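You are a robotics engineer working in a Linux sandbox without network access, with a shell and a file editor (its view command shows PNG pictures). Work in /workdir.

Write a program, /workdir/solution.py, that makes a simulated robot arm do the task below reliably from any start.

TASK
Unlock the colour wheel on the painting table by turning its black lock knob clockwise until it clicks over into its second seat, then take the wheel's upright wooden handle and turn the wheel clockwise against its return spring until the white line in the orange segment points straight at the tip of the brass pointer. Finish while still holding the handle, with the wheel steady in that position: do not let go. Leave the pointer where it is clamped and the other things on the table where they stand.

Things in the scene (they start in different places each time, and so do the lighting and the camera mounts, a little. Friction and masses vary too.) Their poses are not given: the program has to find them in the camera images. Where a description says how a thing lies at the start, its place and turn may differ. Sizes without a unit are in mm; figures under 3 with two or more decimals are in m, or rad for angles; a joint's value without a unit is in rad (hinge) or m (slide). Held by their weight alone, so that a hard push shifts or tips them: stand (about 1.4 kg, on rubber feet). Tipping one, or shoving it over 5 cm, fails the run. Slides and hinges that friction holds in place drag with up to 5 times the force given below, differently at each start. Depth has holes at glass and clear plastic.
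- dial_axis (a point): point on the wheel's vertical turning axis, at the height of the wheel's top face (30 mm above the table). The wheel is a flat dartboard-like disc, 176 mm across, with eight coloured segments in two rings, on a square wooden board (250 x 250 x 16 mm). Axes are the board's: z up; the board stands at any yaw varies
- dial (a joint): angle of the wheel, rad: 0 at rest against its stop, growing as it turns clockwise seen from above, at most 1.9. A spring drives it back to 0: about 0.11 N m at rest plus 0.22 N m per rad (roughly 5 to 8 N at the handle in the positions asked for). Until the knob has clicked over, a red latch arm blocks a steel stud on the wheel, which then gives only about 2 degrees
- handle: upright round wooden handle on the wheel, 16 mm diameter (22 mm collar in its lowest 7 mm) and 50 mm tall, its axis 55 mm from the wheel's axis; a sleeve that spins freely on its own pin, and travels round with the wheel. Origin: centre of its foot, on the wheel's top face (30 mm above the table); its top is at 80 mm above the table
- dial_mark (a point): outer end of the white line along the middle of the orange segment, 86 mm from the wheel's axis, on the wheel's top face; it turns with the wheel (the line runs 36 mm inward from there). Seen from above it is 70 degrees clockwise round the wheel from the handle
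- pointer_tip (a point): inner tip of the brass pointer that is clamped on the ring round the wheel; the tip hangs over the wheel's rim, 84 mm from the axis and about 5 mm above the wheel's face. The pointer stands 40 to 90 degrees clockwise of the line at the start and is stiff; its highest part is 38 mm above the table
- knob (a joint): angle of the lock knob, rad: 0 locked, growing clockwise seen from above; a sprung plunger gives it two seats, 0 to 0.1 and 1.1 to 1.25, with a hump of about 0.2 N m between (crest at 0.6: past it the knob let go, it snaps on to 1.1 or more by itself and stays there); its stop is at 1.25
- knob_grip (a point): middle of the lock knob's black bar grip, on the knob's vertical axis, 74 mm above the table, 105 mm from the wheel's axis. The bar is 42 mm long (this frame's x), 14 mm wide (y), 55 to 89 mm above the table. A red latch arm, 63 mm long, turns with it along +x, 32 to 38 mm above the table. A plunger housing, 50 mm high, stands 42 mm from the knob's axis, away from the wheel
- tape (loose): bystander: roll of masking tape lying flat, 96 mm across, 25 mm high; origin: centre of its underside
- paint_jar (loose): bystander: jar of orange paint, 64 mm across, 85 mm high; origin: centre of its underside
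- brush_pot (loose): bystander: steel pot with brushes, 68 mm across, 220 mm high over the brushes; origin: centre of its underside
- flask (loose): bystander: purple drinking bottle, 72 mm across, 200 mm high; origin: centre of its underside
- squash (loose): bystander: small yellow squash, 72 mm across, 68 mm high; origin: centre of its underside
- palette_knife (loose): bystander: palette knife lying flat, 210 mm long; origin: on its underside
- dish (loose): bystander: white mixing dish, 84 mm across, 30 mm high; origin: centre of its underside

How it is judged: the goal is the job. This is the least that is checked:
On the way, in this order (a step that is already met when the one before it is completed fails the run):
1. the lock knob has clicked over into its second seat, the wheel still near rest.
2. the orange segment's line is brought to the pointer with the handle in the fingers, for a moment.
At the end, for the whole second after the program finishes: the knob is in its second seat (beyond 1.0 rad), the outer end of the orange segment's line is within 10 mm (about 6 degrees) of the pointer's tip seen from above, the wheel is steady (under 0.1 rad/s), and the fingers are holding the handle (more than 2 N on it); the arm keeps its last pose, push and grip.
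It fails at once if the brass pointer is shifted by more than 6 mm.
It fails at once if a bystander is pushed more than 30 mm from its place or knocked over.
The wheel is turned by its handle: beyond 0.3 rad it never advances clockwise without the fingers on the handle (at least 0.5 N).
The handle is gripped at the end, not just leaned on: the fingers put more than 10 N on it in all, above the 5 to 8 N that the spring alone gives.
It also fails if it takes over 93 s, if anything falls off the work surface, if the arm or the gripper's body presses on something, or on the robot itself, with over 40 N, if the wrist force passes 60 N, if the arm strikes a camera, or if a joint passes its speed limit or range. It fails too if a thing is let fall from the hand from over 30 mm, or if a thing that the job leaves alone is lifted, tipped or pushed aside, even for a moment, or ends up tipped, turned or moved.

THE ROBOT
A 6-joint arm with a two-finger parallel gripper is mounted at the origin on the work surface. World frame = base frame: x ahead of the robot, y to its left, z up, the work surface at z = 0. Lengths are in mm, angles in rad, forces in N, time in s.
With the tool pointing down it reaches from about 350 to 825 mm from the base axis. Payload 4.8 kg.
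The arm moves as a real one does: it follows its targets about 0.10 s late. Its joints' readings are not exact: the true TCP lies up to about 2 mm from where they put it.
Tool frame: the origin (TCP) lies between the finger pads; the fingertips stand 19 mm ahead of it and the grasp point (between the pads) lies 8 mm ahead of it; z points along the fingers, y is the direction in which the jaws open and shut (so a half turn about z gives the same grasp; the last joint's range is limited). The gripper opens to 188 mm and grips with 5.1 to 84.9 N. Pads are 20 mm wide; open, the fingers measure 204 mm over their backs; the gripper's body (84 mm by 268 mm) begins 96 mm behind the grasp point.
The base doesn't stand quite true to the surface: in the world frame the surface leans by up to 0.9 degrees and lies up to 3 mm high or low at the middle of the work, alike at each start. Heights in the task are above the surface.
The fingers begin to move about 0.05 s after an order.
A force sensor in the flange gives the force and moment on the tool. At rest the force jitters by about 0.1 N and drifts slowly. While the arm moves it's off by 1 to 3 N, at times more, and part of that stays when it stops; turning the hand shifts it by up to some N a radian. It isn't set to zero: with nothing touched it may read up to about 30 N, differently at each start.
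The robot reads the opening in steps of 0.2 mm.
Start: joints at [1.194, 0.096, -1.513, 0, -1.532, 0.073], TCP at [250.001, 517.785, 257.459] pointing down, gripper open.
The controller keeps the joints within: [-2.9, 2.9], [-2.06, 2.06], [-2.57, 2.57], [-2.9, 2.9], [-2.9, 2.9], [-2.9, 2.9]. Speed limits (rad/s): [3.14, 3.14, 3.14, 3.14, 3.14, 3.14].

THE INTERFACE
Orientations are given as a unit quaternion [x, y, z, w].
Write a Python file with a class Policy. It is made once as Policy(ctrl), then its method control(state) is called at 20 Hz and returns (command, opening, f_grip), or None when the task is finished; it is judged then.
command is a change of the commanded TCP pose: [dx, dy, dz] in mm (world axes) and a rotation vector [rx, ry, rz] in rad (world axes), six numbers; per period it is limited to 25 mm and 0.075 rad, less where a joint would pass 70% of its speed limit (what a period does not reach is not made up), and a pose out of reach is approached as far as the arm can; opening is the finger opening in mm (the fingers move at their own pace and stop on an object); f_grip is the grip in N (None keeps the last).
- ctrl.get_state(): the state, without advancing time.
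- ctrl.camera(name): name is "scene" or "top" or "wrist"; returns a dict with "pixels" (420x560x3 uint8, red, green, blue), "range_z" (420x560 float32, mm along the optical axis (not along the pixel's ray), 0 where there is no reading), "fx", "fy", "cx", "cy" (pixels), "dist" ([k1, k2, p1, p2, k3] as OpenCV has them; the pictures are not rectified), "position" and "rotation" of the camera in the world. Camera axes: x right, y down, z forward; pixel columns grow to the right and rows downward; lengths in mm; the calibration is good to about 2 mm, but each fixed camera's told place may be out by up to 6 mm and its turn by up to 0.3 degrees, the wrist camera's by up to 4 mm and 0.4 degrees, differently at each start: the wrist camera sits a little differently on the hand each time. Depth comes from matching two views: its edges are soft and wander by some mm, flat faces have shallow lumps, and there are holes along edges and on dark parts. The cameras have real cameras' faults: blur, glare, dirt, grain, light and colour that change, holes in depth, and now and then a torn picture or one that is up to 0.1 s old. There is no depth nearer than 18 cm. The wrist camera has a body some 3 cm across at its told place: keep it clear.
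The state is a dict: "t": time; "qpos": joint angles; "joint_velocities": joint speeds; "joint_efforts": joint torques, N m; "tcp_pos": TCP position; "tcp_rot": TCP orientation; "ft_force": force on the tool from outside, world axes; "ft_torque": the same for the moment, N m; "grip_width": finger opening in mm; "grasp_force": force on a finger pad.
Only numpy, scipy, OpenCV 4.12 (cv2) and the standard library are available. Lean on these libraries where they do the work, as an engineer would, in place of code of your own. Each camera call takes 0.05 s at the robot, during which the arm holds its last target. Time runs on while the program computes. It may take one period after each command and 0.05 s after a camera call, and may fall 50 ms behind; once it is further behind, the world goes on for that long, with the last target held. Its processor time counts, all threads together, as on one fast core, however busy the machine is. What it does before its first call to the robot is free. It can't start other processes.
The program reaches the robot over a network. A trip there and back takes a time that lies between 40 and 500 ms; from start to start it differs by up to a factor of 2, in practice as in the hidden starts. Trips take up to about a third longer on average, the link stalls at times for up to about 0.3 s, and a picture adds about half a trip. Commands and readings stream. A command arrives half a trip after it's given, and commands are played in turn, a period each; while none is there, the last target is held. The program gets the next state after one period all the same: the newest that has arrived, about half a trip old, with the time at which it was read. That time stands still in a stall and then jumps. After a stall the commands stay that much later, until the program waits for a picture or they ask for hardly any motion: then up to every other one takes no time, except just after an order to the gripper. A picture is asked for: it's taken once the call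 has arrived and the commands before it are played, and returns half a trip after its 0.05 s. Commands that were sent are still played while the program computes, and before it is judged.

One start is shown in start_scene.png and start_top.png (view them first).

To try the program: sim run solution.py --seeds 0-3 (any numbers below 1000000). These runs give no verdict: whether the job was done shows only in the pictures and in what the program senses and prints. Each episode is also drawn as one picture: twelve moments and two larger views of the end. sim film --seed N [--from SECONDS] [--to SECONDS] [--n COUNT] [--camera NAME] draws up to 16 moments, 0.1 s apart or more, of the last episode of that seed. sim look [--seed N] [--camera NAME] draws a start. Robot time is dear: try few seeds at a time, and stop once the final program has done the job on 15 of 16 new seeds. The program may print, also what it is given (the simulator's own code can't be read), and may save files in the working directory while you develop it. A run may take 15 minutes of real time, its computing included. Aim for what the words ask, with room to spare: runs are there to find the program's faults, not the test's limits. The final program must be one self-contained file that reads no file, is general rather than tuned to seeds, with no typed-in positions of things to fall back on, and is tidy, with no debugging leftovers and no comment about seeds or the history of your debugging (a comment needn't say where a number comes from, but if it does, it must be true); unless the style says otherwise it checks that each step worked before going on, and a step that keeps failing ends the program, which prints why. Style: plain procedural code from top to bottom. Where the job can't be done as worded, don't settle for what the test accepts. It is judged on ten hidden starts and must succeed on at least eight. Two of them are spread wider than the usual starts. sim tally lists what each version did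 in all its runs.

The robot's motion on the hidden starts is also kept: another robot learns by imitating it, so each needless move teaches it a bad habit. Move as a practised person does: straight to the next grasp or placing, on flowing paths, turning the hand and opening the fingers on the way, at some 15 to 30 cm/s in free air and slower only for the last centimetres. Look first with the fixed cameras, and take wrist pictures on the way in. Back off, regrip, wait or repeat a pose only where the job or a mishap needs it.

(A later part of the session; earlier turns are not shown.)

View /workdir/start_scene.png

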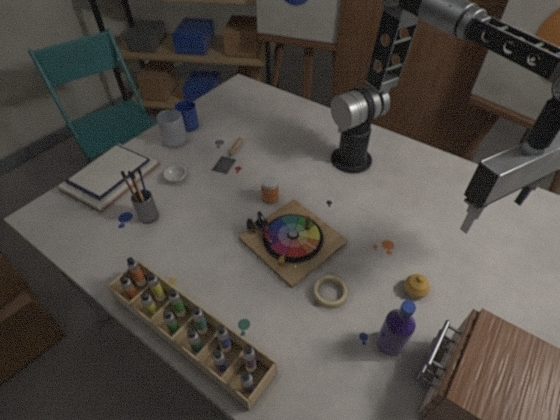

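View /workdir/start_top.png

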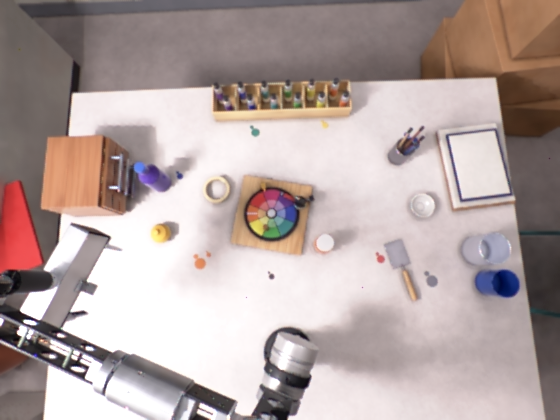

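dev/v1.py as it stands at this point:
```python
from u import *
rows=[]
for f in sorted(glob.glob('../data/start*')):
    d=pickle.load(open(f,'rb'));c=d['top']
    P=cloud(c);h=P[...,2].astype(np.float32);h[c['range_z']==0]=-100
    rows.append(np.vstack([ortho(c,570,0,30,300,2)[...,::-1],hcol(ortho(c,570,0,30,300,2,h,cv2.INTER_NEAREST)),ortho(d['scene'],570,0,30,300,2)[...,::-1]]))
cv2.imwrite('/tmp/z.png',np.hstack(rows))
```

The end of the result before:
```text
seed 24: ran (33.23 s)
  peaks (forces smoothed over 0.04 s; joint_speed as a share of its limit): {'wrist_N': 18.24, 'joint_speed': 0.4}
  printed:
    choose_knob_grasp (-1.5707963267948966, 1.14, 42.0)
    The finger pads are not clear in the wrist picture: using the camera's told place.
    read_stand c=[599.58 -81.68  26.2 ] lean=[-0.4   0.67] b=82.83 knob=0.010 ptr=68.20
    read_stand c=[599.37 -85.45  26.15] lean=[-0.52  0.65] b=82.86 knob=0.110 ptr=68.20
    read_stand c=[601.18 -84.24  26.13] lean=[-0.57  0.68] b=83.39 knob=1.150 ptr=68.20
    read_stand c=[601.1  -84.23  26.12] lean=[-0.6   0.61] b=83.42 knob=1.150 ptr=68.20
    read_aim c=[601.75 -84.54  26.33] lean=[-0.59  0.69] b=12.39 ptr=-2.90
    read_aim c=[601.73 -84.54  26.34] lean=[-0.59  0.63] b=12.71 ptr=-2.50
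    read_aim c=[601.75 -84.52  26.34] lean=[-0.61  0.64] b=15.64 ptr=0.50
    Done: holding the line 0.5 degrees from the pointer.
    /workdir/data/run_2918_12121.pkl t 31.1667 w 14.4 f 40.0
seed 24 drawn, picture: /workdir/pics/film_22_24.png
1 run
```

```bash
cd /workdir; sim run solution.py --seeds 1000-1007
```

```text
seed 1000: ran (15.0 s)
  peaks (forces smoothed over 0.04 s; joint_speed as a share of its limit): {'wrist_N': 18.26, 'joint_speed': 0.47}
  printed:
    Done: holding the line 1.3 degrees from the pointer.
seed 1001: ran (17.45 s)
  peaks (forces smoothed over 0.04 s; joint_speed as a share of its limit): {'wrist_N': 15.98, 'joint_speed': 0.37}
  printed:
    Done: holding the line 0.3 degrees from the pointer.
seed 1002: ran (14.76 s)
  peaks (forces smoothed over 0.04 s; joint_speed as a share of its limit): {'wrist_N': 22.15, 'joint_speed': 0.46}
  printed:
    Done: holding the line 1.1 degrees from the pointer.
seed 1003: ran (16.84 s)
  peaks (forces smoothed over 0.04 s; joint_speed as a share of its limit): {'wrist_N': 20.0, 'joint_speed': 0.47}
  printed:
    Done: holding the line 0.1 degrees from the pointer.
seed 1004: ran (15.92 s)
  peaks (forces smoothed over 0.04 s; joint_speed as a share of its limit): {'wrist_N': 22.24, 'joint_speed': 0.44}
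  printed:
    Done: holding the line 0.9 degrees from the pointer.
seed 1005: ran (17.17 s)
  peaks (forces smoothed over 0.04 s; joint_speed as a share of its limit): {'wrist_N': 18.74, 'joint_speed': 0.46}
  printed:
    Done: holding the line 0.9 degrees from the pointer.
seed 1006: ran (16.95 s)
  peaks (forces smoothed over 0.04 s; joint_speed as a share of its limit): {'wrist_N': 19.4, 'joint_speed': 0.45}
  printed:
    Done: holding the line 0.2 degrees from the pointer.
seed 1007: ran (16.63 s)
  peaks (forces smoothed over 0.04 s; joint_speed as a share of its limit): {'wrist_N': 21.52, 'joint_speed': 0.45}
  printed:
    Done: holding the line 1.0 degrees from the pointer.
seed 1000 drawn, picture: /workdir/pics/film_30_1000.png
seed 1001 drawn, picture: /workdir/pics/film_30_1001.png
seed 1002 drawn, picture: /workdir/pics/film_30_1002.png
seed 1003 drawn, picture: /workdir/pics/film_30_1003.png
seed 1004 drawn, picture: /workdir/pics/film_30_1004.png
seed 1005 drawn, picture: /workdir/pics/film_30_1005.png
seed 1006 drawn, picture: /workdir/pics/film_30_1006.png
seed 1007 drawn, picture: /workdir/pics/film_30_1007.png
8 run
```

```bash
cd /workdir; cat > dev/sheet.py <<'E'
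import cv2,numpy as np,sys,glob
I=[]
for f in sorted(glob.glob(sys.argv[1])):
    a=cv2.imread(f); I.append(np.hstack([a[675:1030,60:560],a[735:965,680:1100].repeat(1,0) if 0 else cv2.resize(a[735:965,700:1100],(617,355))]))
cv2.imwrite('/tmp/z.png',np.vstack([np.hstack(I[i:i+2]) for i in range(0,len(I),2)]))
E
python3 dev/sheet.py 'pics/film_30_*'
```

View /tmp/z.png

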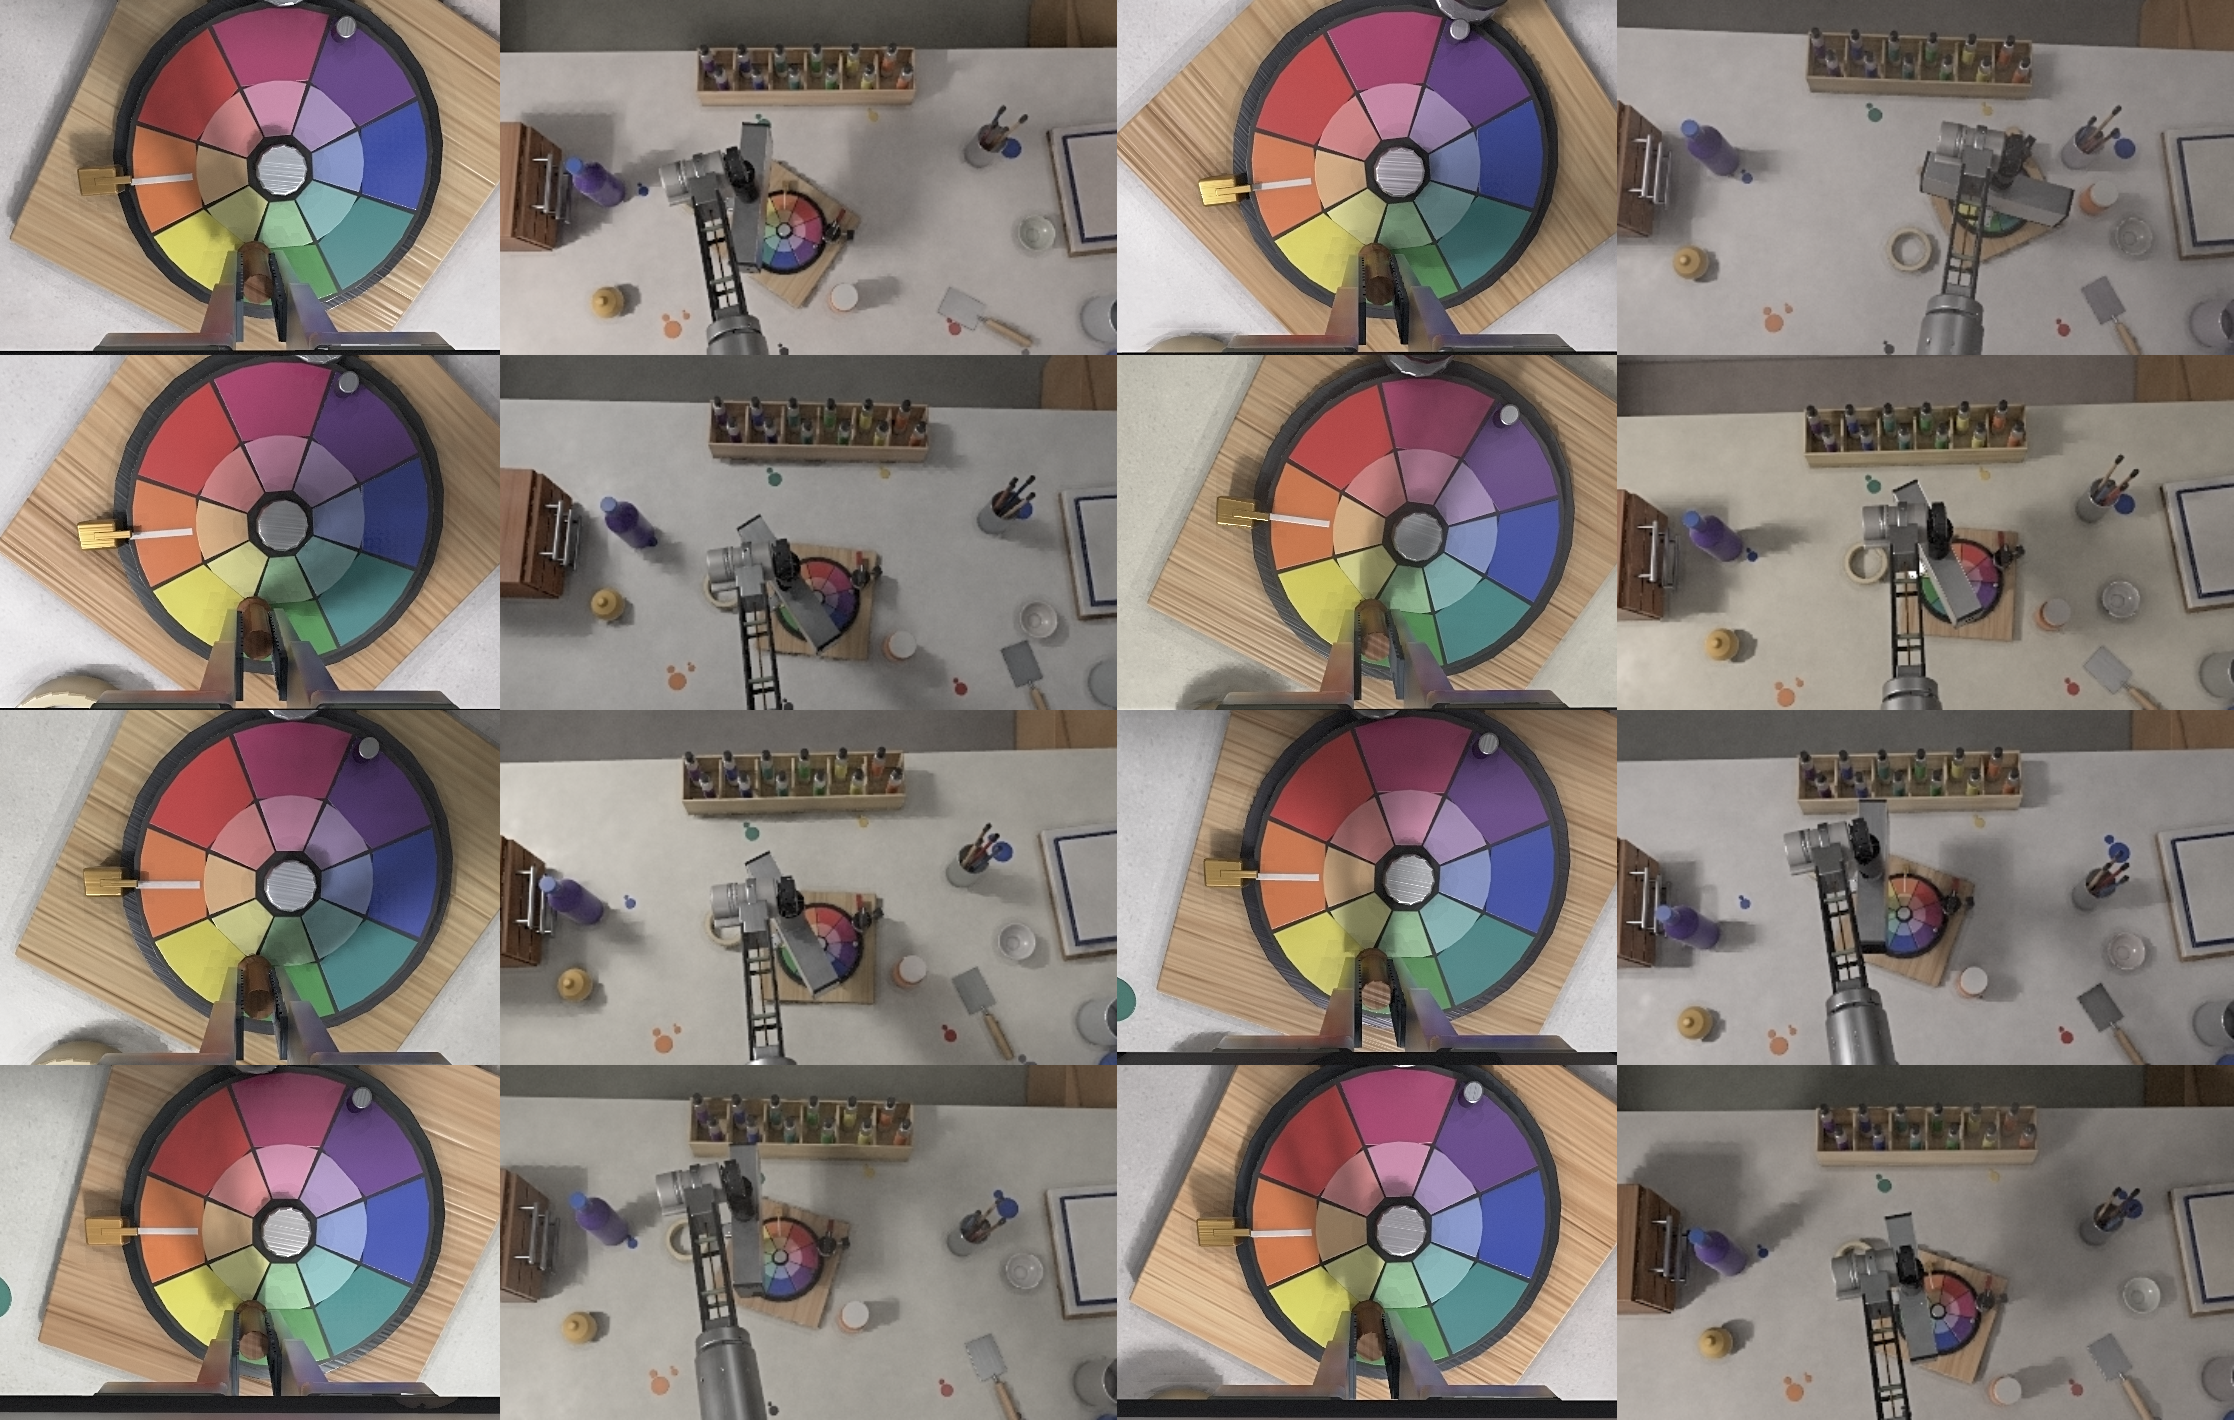

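```bash
cd /workdir; sim film --seed 1001 --from 4.5 --to 12 --n 12 --camera top; sim run solution.py --seeds 1008-1015; python3 dev/sheet.py "pics/film_*_10[01][890-5].png" ; ls pics | tail -22
```

```text
picture: /workdir/pics/part_0_1001.png
seed 1008: ran (18.11 s)
  peaks (forces smoothed over 0.04 s; joint_speed as a share of its limit): {'wrist_N': 20.97, 'joint_speed': 0.45}
  printed:
    Done: holding the line 0.1 degrees from the pointer.
seed 1009: ran (15.54 s)
  peaks (forces smoothed over 0.04 s; joint_speed as a share of its limit): {'wrist_N': 20.57, 'joint_speed': 0.46}
  printed:
    Done: holding the line 0.6 degrees from the pointer.
seed 1010: ran (18.1 s)
  peaks (forces smoothed over 0.04 s; joint_speed as a share of its limit): {'wrist_N': 21.18, 'joint_speed': 0.45}
  printed:
    Done: holding the line 0.1 degrees from the pointer.
seed 1011: ran (14.77 s)
  peaks (forces smoothed over 0.04 s; joint_speed as a share of its limit): {'wrist_N': 23.05, 'joint_speed': 0.46}
  printed:
    Done: holding the line 0.6 degrees from the pointer.
seed 1012: ran (16.82 s)
  peaks (forces smoothed over 0.04 s; joint_speed as a share of its limit): {'wrist_N': 18.01, 'joint_speed': 0.45}
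  printed:
    Done: holding the line 0.4 degrees from the pointer.
seed 1013: ran (15.47 s)
  peaks (forces smoothed over 0.04 s; joint_speed as a share of its limit): {'wrist_N': 19.36, 'joint_speed': 0.45}
  printed:
    Done: holding the line 1.1 degrees from the pointer.
seed 1014: ran (16.59 s)
  peaks (forces smoothed over 0.04 s; joint_speed as a share of its limit): {'wrist_N': 19.54, 'joint_speed': 0.46}
  printed:
    Done: holding the line 0.2 degrees from the pointer.
seed 1015: ran (15.33 s)
  peaks (forces smoothed over 0.04 s; joint_speed as a share of its limit): {'wrist_N': 21.64, 'joint_speed': 0.46}
  printed:
    Done: holding the line 0.1 degrees from the pointer.
seed 1008 drawn, picture: /workdir/pics/film_38_1008.png
seed 1009 drawn, picture: /workdir/pics/film_38_1009.png
seed 1010 drawn, picture: /workdir/pics/film_38_1010.png
seed 1011 drawn, picture: /workdir/pics/film_38_1011.png
seed 1012 drawn, picture: /workdir/pics/film_38_1012.png
seed 1013 drawn, picture: /workdir/pics/film_38_1013.png
seed 1014 drawn, picture: /workdir/pics/film_38_1014.png
seed 1015 drawn, picture: /workdir/pics/film_38_1015.png
8 run
film_9_1.png
film_9_2.png
look_1.png
look_10.png
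look_11.png
look_12.png
look_13.png
look_14.png
look_15.png
look_16.png
look_17.png
look_18.png
look_19.png
look_2.png
look_3.png
look_4.png
look_5.png
look_6.png
look_7.png
look_8.png
look_9.png
part_0_1001.png
```

```bash
cd /workdir; python3 dev/sheet.py 'pics/film_38_*'; sim tally; rm -rf __pycache__; grep -n "open(\|pickle\|seed" solution.py; wc -l solution.py
```

View /tmp/z.png

View /workdir/pics/part_0_1001.png

```text
version 1, dev/grab.py: 6 runs, on seeds 0-5; peak wrist force 0 N, highest fall 0 mm, largest shift of a thing to be left alone 0 mm
version 2, dev/hov.py: 3 runs, on seeds 0-2; peak wrist force 7 N, highest fall 0 mm, largest shift of a thing to be left alone 0 mm
version 3, dev/grab.py: 2 runs, on seeds 22,24; peak wrist force 0 N, highest fall 0 mm, largest shift of a thing to be left alone 0 mm
version 4, dev/rec.py: 2 runs, on seeds 0-1; peak wrist force 22 N, highest fall 0 mm, largest shift of a thing to be left alone 0 mm
version 5, dev/rec.py: 4 runs, on seeds 11,21-22,24; peak wrist force 22 N, highest fall 0 mm, largest shift of a thing to be left alone 0 mm
version 6, dev/burst.py: 1 runs, on seeds 3; peak wrist force 0 N, highest fall 0 mm, largest shift of a thing to be left alone 0 mm
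version 7, dev/rec2.py: 3 runs, on seeds 14,18,30; peak wrist force 23 N, highest fall 0 mm, largest shift of a thing to be left alone 0 mm
version 8, dev/rec3.py: 1 runs, on seeds 24; peak wrist force 18 N, highest fall 0 mm, largest shift of a thing to be left alone 3 mm
version 9, solution.py as it stands: 16 runs, on seeds 1000-1015; peak wrist force 23 N, highest fall 0 mm, largest shift of a thing to be left alone 0 mm
591 solution.py
```

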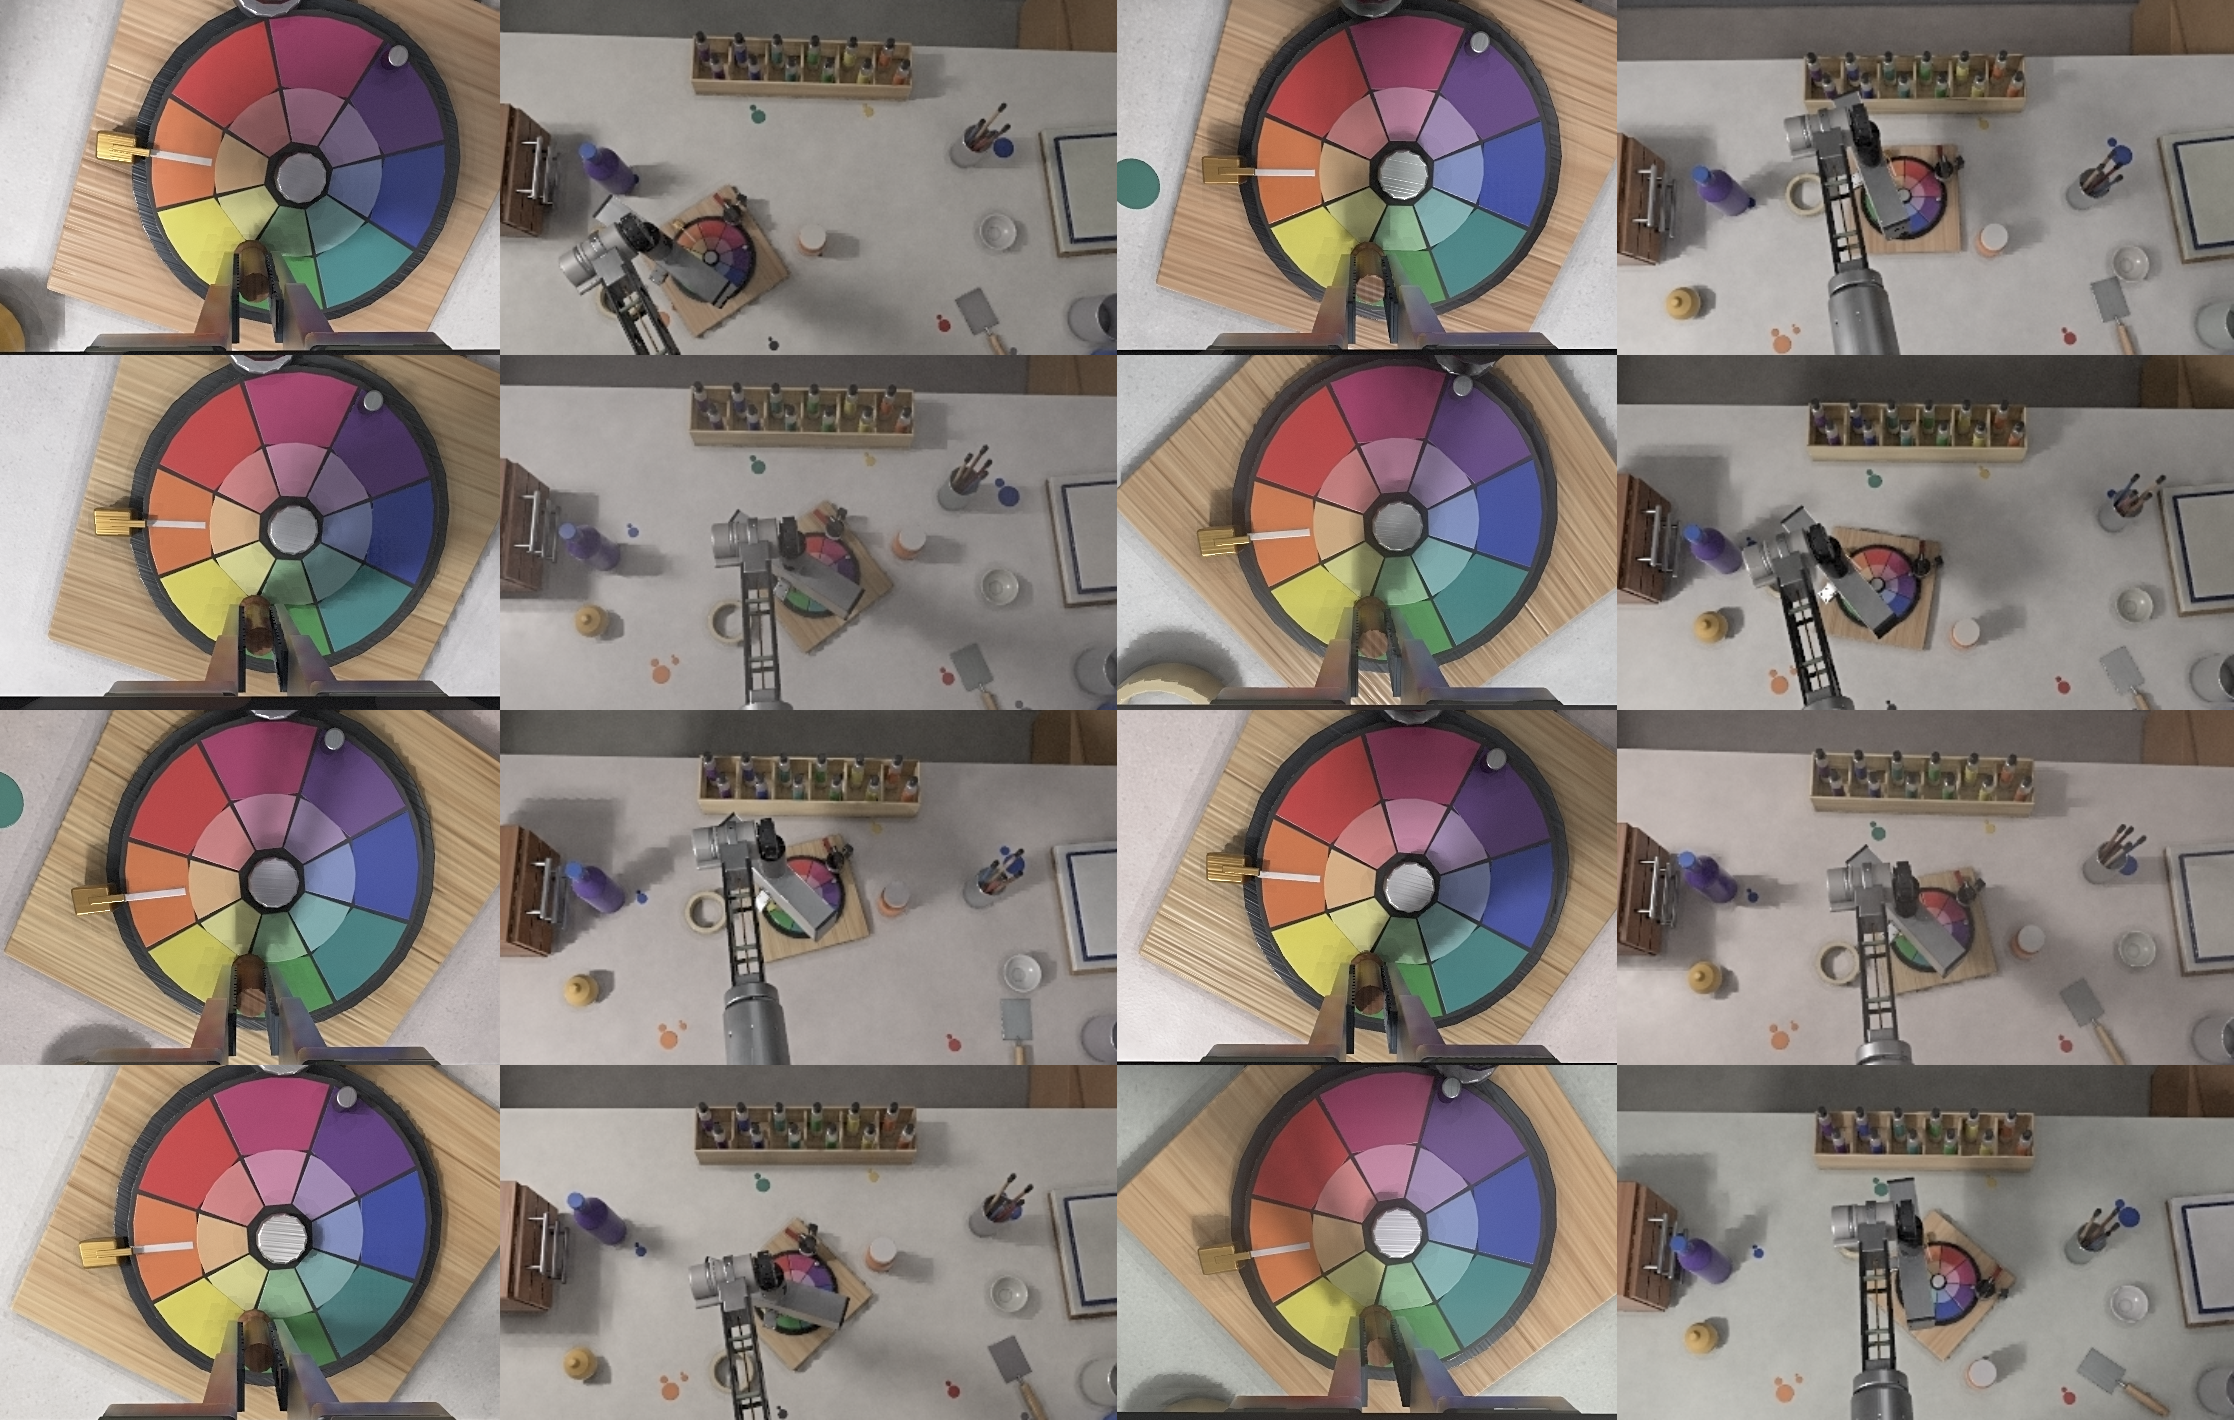

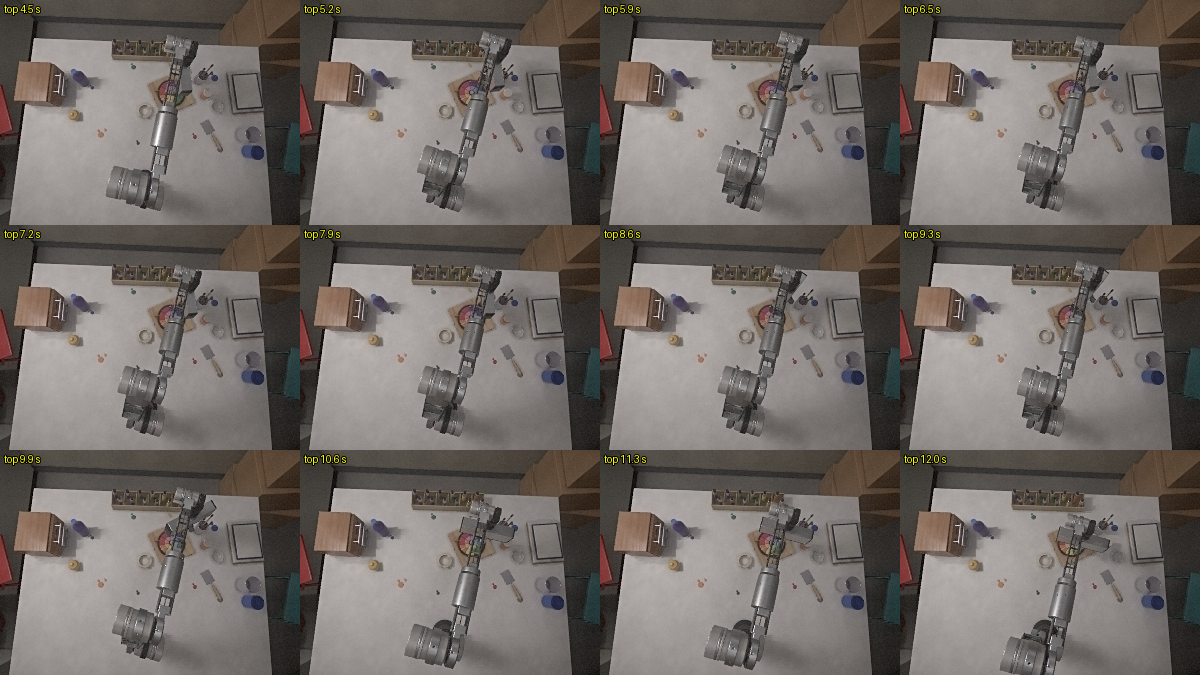

